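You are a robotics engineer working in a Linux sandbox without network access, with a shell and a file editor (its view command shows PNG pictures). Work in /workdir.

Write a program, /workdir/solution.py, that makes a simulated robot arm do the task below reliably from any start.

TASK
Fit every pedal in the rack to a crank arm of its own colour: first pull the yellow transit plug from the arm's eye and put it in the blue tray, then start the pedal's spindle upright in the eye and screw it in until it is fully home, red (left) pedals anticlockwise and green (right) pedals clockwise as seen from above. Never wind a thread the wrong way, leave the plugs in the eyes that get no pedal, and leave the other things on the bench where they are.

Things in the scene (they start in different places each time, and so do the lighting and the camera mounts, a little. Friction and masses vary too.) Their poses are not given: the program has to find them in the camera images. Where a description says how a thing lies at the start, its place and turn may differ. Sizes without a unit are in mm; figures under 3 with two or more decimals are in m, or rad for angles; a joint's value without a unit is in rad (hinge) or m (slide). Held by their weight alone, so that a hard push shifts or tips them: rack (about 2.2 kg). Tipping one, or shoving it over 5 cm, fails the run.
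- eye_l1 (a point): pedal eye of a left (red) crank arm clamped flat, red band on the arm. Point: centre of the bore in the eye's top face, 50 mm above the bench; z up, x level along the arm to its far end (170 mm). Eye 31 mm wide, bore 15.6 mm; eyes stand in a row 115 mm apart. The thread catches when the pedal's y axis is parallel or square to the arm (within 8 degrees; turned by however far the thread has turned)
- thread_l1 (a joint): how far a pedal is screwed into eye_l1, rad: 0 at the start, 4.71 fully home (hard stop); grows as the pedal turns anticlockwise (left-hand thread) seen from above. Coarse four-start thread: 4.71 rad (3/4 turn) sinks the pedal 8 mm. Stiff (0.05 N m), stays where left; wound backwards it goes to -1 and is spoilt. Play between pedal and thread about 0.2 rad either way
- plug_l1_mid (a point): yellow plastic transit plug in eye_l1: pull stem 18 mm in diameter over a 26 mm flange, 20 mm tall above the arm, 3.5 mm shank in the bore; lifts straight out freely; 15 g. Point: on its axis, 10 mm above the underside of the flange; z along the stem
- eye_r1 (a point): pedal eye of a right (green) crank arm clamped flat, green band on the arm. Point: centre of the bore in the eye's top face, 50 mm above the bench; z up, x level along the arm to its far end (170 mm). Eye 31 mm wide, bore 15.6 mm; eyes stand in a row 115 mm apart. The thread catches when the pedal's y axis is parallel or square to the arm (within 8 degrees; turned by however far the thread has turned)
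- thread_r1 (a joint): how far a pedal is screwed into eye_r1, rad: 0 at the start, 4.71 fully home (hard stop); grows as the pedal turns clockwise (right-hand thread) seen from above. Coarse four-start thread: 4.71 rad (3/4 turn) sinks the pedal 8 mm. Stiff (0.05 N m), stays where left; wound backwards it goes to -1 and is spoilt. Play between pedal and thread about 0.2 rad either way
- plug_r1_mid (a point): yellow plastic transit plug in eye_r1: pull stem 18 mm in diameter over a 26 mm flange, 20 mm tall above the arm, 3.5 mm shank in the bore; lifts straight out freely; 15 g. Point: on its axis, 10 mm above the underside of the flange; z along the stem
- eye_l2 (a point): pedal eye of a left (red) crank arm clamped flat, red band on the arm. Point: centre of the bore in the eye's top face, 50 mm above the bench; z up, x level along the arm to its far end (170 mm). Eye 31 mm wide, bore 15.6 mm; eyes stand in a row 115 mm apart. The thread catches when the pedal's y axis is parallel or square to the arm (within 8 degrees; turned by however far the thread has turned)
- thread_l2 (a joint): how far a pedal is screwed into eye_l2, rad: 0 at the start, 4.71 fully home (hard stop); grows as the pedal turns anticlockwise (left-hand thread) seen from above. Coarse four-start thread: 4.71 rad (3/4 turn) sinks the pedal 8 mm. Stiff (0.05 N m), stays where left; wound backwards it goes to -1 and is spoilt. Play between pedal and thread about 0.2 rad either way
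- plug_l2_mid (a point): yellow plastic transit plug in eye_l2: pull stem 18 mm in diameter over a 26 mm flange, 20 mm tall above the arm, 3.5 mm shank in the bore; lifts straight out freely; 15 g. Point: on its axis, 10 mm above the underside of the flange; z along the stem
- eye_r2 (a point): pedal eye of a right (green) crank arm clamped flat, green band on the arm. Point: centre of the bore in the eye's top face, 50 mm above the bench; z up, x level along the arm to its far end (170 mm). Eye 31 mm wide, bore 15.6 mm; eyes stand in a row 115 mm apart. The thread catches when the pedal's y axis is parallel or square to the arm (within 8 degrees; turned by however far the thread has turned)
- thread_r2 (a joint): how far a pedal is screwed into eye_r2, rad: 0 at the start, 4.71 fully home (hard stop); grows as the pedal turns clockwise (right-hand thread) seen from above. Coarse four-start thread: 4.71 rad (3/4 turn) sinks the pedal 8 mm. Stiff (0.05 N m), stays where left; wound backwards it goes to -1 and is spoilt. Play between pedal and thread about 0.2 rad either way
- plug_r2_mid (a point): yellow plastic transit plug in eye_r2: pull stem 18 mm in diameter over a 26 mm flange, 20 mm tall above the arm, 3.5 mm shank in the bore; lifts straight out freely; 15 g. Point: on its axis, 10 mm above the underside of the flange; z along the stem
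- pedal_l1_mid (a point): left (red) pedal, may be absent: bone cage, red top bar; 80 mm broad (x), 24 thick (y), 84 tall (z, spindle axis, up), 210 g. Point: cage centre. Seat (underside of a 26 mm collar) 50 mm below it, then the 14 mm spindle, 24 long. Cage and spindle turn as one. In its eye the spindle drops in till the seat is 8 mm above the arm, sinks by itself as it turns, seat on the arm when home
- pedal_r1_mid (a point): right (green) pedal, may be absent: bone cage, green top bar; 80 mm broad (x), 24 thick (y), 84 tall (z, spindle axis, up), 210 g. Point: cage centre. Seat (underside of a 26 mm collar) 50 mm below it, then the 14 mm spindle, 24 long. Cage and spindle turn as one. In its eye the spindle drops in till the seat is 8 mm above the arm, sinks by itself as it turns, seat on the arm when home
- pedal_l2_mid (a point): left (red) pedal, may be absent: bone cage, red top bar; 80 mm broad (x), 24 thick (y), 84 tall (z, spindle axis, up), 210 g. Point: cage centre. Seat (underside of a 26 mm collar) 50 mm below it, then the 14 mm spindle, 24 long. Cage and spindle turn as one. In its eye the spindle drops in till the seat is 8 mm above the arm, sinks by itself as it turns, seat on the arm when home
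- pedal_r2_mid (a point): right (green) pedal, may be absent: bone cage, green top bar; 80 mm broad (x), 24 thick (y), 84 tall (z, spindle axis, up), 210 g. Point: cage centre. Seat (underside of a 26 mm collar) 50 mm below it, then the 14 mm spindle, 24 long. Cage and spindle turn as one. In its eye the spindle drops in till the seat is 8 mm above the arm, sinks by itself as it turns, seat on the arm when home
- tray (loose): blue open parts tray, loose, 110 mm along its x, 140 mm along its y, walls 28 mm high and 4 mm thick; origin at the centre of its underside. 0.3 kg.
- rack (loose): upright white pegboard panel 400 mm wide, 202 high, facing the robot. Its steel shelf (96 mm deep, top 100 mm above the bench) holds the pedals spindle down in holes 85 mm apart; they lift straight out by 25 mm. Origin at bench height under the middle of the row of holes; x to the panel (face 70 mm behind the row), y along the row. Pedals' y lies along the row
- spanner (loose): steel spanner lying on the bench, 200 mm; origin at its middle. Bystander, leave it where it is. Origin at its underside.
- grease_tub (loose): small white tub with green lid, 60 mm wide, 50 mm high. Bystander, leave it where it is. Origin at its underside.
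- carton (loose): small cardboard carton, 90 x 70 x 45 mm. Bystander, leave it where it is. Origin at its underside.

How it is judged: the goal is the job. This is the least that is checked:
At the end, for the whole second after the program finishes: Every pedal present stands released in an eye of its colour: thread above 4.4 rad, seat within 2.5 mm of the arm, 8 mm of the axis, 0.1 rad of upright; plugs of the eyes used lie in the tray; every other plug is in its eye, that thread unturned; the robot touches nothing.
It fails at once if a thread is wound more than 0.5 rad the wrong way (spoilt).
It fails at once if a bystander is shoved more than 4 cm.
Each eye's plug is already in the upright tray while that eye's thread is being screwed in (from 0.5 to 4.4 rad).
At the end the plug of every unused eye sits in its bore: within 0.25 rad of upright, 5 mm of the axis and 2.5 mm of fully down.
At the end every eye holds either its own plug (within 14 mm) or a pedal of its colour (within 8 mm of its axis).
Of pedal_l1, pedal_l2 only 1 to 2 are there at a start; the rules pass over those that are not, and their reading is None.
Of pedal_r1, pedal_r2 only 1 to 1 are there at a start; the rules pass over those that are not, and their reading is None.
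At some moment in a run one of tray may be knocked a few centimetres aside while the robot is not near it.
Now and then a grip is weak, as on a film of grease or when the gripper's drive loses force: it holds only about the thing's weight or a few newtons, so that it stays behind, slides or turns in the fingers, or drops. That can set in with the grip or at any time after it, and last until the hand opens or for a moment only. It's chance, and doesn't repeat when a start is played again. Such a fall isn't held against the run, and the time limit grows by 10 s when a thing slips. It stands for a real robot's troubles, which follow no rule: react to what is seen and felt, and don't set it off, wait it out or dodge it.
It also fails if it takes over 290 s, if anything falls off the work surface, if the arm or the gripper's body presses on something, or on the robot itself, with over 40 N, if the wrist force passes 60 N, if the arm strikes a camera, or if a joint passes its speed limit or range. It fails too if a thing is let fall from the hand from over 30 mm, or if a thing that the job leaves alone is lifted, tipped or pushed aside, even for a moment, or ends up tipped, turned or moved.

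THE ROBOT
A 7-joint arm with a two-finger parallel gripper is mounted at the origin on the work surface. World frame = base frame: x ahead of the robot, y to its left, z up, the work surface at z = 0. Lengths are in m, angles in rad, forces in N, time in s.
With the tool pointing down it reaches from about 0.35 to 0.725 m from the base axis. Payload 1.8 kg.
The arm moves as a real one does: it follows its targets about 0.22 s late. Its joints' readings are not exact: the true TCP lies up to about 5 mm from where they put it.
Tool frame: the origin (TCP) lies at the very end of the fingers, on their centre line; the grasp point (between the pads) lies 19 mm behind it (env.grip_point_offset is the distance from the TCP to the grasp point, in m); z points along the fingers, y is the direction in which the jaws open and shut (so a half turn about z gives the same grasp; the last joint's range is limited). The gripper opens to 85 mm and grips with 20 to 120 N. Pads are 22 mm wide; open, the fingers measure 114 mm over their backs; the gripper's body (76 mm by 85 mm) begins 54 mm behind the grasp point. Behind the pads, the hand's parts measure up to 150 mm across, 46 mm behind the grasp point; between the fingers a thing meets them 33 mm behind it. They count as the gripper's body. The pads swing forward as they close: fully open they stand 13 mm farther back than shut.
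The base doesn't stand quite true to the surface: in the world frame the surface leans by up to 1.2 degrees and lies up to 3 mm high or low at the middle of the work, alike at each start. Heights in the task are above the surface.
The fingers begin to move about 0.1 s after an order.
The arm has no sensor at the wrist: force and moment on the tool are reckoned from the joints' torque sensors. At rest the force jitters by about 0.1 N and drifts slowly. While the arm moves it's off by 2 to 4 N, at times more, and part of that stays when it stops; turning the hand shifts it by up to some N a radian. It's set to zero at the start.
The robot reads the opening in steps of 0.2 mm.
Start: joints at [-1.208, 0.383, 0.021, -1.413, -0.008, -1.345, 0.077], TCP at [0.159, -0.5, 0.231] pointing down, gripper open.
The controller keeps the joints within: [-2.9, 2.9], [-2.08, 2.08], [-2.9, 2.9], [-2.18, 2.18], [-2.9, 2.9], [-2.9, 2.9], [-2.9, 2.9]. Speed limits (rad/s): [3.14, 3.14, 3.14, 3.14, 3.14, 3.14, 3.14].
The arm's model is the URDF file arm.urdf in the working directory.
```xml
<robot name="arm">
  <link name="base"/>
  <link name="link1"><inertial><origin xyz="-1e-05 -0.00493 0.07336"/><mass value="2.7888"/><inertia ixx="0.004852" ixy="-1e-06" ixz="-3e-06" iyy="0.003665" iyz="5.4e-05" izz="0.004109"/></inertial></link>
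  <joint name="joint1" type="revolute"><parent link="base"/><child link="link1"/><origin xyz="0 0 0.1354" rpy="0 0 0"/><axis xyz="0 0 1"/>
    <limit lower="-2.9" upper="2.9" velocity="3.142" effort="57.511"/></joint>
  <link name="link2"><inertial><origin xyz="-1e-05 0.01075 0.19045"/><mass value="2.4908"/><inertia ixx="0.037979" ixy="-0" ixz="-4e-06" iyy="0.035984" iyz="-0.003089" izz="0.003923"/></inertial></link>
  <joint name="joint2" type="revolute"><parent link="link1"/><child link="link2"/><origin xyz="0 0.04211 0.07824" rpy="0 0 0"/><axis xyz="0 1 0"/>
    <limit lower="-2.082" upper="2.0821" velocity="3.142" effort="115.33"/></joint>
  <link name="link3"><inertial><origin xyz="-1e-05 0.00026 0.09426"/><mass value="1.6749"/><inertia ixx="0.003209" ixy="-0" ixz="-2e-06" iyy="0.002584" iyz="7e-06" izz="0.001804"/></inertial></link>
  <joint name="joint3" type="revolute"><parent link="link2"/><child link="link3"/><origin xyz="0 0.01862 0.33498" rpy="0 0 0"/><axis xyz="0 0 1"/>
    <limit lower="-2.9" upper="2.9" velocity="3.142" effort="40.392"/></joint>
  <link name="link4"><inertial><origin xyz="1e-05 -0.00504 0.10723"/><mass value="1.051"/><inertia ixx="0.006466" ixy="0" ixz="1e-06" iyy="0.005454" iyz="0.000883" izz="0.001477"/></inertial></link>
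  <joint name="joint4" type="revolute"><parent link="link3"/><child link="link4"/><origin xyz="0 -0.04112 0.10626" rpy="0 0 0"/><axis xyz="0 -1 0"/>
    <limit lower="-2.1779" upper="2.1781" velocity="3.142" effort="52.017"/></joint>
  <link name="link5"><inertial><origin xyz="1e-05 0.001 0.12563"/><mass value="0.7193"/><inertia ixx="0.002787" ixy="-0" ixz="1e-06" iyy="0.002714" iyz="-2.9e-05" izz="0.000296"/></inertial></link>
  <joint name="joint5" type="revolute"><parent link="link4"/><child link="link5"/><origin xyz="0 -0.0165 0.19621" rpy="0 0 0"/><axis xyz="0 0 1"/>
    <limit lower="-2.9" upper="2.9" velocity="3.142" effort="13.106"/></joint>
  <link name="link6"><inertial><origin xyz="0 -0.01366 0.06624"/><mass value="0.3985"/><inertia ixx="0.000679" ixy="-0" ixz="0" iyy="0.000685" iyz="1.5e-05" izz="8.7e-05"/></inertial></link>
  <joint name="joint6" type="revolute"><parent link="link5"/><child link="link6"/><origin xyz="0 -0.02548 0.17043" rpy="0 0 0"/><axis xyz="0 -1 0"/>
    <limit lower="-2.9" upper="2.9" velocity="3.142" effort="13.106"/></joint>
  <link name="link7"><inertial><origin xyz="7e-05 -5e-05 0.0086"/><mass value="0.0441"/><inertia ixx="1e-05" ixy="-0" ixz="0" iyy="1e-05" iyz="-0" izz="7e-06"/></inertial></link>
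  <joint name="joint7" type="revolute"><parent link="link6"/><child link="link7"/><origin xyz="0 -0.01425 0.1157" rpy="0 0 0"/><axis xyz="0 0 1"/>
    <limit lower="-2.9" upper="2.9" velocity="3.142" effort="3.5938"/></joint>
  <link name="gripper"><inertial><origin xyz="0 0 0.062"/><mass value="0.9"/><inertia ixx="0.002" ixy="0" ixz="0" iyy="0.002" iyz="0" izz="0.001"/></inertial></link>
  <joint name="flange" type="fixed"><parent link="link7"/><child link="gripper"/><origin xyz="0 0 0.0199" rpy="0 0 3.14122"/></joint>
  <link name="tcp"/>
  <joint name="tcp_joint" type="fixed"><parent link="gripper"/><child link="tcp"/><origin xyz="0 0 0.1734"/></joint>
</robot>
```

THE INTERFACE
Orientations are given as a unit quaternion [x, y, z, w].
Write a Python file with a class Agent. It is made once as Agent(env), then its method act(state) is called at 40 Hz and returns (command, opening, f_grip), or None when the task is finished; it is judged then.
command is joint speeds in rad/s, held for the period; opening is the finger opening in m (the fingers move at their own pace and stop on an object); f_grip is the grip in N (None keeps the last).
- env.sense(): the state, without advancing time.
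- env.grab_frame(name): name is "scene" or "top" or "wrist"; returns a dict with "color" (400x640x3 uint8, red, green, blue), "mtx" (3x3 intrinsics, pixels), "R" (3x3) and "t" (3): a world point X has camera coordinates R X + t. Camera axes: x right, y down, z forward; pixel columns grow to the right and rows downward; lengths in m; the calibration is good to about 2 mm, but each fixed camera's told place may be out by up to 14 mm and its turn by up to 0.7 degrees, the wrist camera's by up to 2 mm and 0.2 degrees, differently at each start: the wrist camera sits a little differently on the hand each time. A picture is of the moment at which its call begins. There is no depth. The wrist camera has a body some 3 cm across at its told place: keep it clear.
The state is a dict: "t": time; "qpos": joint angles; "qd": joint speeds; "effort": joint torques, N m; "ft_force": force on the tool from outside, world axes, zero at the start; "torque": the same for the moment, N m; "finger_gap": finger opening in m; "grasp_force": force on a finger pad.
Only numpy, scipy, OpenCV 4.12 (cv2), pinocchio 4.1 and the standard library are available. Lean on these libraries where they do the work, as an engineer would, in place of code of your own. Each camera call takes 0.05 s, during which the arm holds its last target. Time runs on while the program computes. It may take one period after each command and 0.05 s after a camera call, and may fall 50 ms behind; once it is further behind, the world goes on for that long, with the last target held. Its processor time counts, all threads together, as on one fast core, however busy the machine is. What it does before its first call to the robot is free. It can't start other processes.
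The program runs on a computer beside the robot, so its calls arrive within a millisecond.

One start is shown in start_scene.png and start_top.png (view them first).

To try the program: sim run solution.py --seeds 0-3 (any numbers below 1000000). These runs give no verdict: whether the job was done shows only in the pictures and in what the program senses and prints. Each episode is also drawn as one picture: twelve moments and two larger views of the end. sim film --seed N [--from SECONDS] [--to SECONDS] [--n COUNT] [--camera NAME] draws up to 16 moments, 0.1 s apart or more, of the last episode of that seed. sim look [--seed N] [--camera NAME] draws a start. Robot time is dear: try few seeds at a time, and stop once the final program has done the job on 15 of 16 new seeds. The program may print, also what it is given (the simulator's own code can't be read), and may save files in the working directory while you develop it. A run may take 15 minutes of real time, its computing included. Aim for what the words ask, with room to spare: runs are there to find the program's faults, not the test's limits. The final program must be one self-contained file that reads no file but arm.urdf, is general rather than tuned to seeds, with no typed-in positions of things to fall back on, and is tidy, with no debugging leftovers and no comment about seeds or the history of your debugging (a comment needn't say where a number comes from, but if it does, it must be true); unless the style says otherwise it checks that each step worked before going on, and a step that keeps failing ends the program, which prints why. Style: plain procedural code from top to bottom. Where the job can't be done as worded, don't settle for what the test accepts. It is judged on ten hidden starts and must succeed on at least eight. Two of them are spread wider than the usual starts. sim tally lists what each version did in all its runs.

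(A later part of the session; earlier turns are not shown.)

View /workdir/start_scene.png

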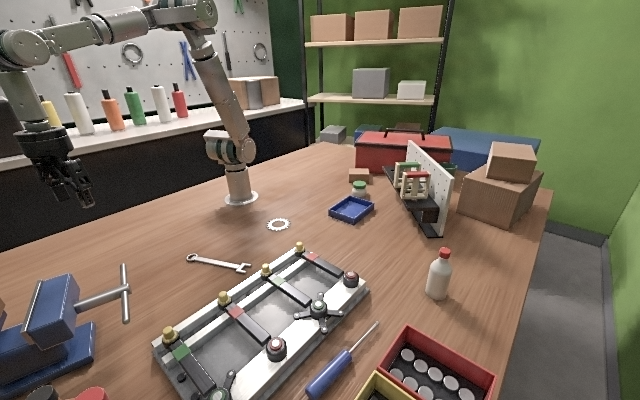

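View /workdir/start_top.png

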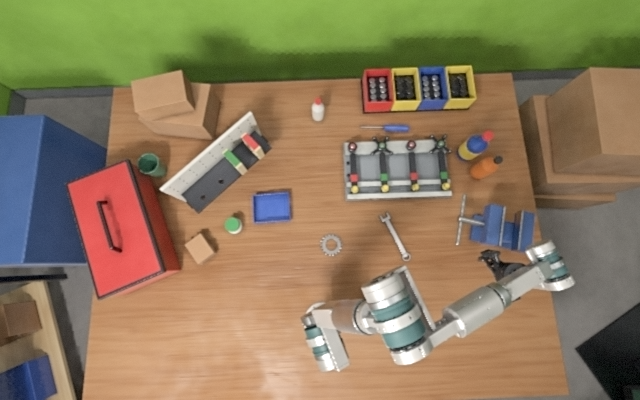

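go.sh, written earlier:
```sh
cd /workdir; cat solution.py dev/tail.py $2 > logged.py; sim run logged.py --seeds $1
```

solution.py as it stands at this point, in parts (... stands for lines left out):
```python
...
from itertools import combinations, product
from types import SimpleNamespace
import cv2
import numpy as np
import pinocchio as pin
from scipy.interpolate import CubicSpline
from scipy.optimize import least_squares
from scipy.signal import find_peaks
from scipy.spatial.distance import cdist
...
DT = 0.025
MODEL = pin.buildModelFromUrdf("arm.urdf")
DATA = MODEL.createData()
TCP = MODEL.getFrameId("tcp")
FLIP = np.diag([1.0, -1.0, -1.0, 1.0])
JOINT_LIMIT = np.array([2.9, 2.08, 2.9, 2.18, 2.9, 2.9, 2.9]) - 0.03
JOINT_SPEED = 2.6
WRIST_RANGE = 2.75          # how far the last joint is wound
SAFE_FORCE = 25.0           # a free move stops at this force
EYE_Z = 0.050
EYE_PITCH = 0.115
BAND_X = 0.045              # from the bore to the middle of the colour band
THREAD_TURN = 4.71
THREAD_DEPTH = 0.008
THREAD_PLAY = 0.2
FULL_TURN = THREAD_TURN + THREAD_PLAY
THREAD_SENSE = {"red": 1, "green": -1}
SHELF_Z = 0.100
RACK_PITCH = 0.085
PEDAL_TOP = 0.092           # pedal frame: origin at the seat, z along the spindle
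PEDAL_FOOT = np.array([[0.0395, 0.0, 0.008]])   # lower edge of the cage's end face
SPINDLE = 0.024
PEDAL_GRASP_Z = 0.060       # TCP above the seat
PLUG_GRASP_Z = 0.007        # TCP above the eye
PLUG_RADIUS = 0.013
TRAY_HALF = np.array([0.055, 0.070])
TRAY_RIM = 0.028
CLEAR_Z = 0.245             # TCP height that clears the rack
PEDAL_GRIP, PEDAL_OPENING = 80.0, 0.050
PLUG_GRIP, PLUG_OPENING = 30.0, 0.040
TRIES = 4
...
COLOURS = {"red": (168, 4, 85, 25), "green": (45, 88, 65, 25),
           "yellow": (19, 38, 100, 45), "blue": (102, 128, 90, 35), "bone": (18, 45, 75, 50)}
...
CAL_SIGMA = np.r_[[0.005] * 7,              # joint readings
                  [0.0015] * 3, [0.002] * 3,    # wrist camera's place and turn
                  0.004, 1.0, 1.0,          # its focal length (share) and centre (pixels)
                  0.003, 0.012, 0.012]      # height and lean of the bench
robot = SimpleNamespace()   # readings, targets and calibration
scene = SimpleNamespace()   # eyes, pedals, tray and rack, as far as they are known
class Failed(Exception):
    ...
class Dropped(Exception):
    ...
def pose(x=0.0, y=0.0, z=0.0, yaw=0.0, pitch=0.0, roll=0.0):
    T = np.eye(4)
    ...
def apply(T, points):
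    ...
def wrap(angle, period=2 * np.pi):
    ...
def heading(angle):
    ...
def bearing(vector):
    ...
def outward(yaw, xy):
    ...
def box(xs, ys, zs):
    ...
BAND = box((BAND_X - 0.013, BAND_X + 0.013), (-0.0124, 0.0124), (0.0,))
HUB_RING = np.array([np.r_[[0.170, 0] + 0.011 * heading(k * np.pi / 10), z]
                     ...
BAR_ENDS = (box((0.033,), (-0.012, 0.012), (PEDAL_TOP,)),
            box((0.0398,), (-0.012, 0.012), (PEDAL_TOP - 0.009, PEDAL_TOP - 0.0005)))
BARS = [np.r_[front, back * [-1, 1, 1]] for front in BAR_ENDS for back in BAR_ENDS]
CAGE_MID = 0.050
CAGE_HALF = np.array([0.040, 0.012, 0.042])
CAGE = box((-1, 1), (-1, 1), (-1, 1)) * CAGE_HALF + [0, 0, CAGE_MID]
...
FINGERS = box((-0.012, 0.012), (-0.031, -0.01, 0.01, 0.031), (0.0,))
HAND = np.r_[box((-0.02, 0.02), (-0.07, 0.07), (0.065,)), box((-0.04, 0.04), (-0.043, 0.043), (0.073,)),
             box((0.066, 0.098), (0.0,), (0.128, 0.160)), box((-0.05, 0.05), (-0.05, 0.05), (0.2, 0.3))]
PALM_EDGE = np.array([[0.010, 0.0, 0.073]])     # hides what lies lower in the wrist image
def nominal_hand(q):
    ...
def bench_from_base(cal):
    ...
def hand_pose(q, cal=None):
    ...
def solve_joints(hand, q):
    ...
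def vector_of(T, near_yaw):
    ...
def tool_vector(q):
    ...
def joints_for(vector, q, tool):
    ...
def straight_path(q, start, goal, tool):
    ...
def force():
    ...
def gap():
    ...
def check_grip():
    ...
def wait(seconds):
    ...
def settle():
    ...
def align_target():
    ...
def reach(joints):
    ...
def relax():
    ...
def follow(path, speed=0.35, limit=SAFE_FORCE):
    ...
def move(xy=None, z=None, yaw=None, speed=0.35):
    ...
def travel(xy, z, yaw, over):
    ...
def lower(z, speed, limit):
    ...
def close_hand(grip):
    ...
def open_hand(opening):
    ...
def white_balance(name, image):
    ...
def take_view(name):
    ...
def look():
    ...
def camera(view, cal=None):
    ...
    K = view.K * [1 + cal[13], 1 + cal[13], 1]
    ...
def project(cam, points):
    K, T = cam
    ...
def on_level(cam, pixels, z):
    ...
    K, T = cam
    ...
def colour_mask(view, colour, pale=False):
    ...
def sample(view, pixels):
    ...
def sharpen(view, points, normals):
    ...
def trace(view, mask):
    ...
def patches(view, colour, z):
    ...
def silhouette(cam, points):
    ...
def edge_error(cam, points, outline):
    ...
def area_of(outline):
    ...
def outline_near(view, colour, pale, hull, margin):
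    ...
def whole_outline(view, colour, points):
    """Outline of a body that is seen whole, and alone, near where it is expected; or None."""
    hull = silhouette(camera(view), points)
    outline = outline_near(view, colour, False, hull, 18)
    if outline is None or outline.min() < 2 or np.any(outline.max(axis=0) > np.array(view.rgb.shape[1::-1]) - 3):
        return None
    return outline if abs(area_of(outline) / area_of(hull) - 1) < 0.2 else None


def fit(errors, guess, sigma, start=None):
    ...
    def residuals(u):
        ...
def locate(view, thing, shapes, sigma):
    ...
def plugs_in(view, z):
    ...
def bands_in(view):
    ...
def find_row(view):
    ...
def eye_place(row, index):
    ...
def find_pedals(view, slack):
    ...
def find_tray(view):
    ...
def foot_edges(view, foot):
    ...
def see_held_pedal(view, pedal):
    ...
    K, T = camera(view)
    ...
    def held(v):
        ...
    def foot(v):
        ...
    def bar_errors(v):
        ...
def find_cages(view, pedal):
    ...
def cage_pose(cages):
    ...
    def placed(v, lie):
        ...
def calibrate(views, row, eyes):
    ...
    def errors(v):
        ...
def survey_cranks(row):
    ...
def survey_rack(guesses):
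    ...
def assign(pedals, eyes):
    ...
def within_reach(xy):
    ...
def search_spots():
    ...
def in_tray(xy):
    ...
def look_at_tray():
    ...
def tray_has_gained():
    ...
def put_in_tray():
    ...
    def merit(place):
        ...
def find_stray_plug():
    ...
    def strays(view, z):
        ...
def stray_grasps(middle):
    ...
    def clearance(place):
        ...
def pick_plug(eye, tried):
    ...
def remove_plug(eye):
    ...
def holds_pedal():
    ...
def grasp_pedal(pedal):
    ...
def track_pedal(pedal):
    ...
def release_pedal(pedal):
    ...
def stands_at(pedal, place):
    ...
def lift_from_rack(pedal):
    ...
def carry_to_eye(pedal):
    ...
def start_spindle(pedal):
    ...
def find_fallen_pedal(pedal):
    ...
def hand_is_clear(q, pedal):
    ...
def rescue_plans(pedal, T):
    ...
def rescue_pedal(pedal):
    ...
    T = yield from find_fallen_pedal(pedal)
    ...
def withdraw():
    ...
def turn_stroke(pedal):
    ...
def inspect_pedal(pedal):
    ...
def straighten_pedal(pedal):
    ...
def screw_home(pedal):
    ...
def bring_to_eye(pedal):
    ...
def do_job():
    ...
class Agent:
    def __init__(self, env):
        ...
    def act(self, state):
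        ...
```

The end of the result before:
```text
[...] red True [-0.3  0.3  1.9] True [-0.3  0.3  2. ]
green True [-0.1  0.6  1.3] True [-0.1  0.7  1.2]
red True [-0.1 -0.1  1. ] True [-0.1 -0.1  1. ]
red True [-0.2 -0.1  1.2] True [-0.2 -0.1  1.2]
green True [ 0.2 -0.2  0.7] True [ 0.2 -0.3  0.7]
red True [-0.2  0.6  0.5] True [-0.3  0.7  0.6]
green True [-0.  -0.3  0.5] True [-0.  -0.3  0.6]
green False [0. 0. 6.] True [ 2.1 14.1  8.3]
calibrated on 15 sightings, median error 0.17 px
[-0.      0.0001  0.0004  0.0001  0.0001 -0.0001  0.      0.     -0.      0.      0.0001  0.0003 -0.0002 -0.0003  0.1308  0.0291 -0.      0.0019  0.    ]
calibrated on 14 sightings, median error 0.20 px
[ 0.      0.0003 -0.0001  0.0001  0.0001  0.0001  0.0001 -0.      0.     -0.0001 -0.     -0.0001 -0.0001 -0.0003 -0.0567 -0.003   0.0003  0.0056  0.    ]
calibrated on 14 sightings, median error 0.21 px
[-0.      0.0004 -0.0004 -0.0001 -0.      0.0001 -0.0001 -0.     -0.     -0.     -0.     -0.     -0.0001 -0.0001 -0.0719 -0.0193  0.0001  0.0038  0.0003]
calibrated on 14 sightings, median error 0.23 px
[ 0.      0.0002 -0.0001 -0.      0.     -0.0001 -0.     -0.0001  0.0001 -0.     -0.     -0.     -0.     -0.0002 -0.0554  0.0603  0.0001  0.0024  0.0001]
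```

```bash
cd /workdir; python3 - <<'E'
exec(open('/workdir/dev/ed.py').read())
between("    outline = outline_near(view, colour, False, hull, 18)","def fit(",'''    size = np.array(view.rgb.shape[1::-1])
    for pale in (False, True):
        outline = outline_near(view, colour, pale, hull, 18)
        if (outline is not None and np.all((outline > 2) & (outline < size - 3))
                and abs(area_of(outline) / area_of(hull) - 1) < 0.2):
            return outline
    return None


''')
save()
E
cat > dev/f.sh <<'E'
grep -v "locate .* True\|plug of a\|  held (\|drawn\|printed:" | cut -c1-150
E
bash dev/go.sh 8-13 > dev/o1.txt; bash dev/f.sh < dev/o1.txt
```

```text
seed 8: ran (100.65 s, 0.28 s of it while the program computed)
  peaks (forces smoothed over 0.04 s; joint_speed as a share of its limit): {'wrist_N': 9.27, 'joint_speed': 0.62}
    8.5 calibrated on 18 sightings, median error 0.20 px
    13.4 pedals in the rack: red, green, red
    32.3    WEAK 8.4 17.4
    32.5    weak ends 30.4 16.1
    61.4 the spindle is not in the bore yet
    63.9 the spindle is not in the bore yet
    66.2 the spindle is not in the bore yet
    77.7 the green pedal does not stand straight in its eye
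    85.3 green pedal turned 4.79 rad, seat 1.4 mm above the arm
    88.8    locate red False [0. 0. 0. 0.] [ 484.2  520.1  100.  2273.3] 
    91.4    locate red False [0. 0. 0. 0.] [472.8 -66.9  58.   45.8] 
    99.3 giving up: the fallen red pedal cannot be found
    99.3 dev/run_f4bf.pkl [-0.     -0.0024 -0.0005  0.0002  0.0014  0.0013  0.002  -0.0003 -0.0002 -0.0004  0.0001 -0.0009  0.0008  0.0004 -0.0987  0.
seed 9: ran (51.91 s, 0.18 s of it while the program computed)
  peaks (forces smoothed over 0.04 s; joint_speed as a share of its limit): {'wrist_N': 3.5, 'joint_speed': 0.62}
    8.5 calibrated on 18 sightings, median error 0.30 px
    13.2 pedals in the rack: red, red, green
    50.6 giving up: the tray cannot be seen
    50.6 dev/run_458e.pkl [ 0.     -0.002   0.0003  0.0013 -0.0004  0.0024  0.0029 -0.001  -0.     -0.0002  0.     -0.0019 -0.0002  0.0008  0.1989 -0.
seed 10: ran (89.93 s, 0.11 s of it while the program computed)
  peaks (forces smoothed over 0.04 s; joint_speed as a share of its limit): {'wrist_N': 7.35, 'joint_speed': 0.62}
    8.5 calibrated on 17 sightings, median error 0.20 px
    13.2 pedals in the rack: red, green
    57.7 green pedal turned 3.03 rad, seat 3.4 mm above the arm
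    63.2 green pedal turned 4.84 rad, seat 1.0 mm above the arm
    68.0    WEAK 46.3 23.5
    75.6    weak ends 48.1 23.5
    77.1    WEAK 48.0 23.5
    78.0    weak ends 43.0 23.5
    81.8 red pedal turned 2.60 rad, seat 4.8 mm above the arm
    87.6 red pedal turned 4.81 rad, seat 1.1 mm above the arm
    88.6 all pedals are home
    88.6 dev/run_6a48.pkl [ 0.     -0.003   0.0001  0.0015 -0.0002  0.0021  0.0024  0.0005 -0.0008 -0.0007  0.0003 -0.0002  0.001   0.0003 -0.3447  0.
seed 11: ran (101.85 s, 0.23 s of it while the program computed)
  peaks (forces smoothed over 0.04 s; joint_speed as a share of its limit): {'wrist_N': 9.61, 'joint_speed': 0.62}
    8.2 calibrated on 18 sightings, median error 0.18 px
    13.1 pedals in the rack: red, green
    30.3    WEAK 8.5 17.4
    30.4    weak ends 29.2 15.9
    56.2 red pedal turned 2.52 rad, seat 4.9 mm above the arm
    62.1 red pedal turned 4.88 rad, seat 1.8 mm above the arm
    72.4 the spindle is not in the bore yet
    74.7 the spindle is not in the bore yet
    77.0 the spindle is not in the bore yet
    79.6 the spindle is not in the bore yet
    82.2 the spindle is not in the bore yet
    93.5 green pedal turned 2.47 rad, seat 4.5 mm above the arm
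    99.5 green pedal turned 4.83 rad, seat -1.1 mm above the arm
    100.5 all pedals are home
    100.5 dev/run_a9f6.pkl [-0.     -0.0029 -0.      0.0011  0.0005  0.0007  0.0028 -0.0014 -0.0011 -0.0007  0.     -0.002   0.0009 -0.0002 -0.1105  0
seed 12: ran (4.23 s)
  peaks (forces smoothed over 0.04 s; joint_speed as a share of its limit): {'wrist_N': 1.66, 'joint_speed': 0.32}
    2.9 giving up: a crank arm shows no colour band
    2.9 dev/run_c930.pkl [0. 0. 0. 0. 0. 0. 0. 0. 0. 0. 0. 0. 0. 0. 0. 0. 0. 0. 0.]
seed 13: ran (4.35 s)
  peaks (forces smoothed over 0.04 s; joint_speed as a share of its limit): {'wrist_N': 1.62, 'joint_speed': 0.34}
    3.0 giving up: a crank arm shows no colour band
    3.0 dev/run_b546.pkl [0. 0. 0. 0. 0. 0. 0. 0. 0. 0. 0. 0. 0. 0. 0. 0. 0. 0. 0.]
6 run
```

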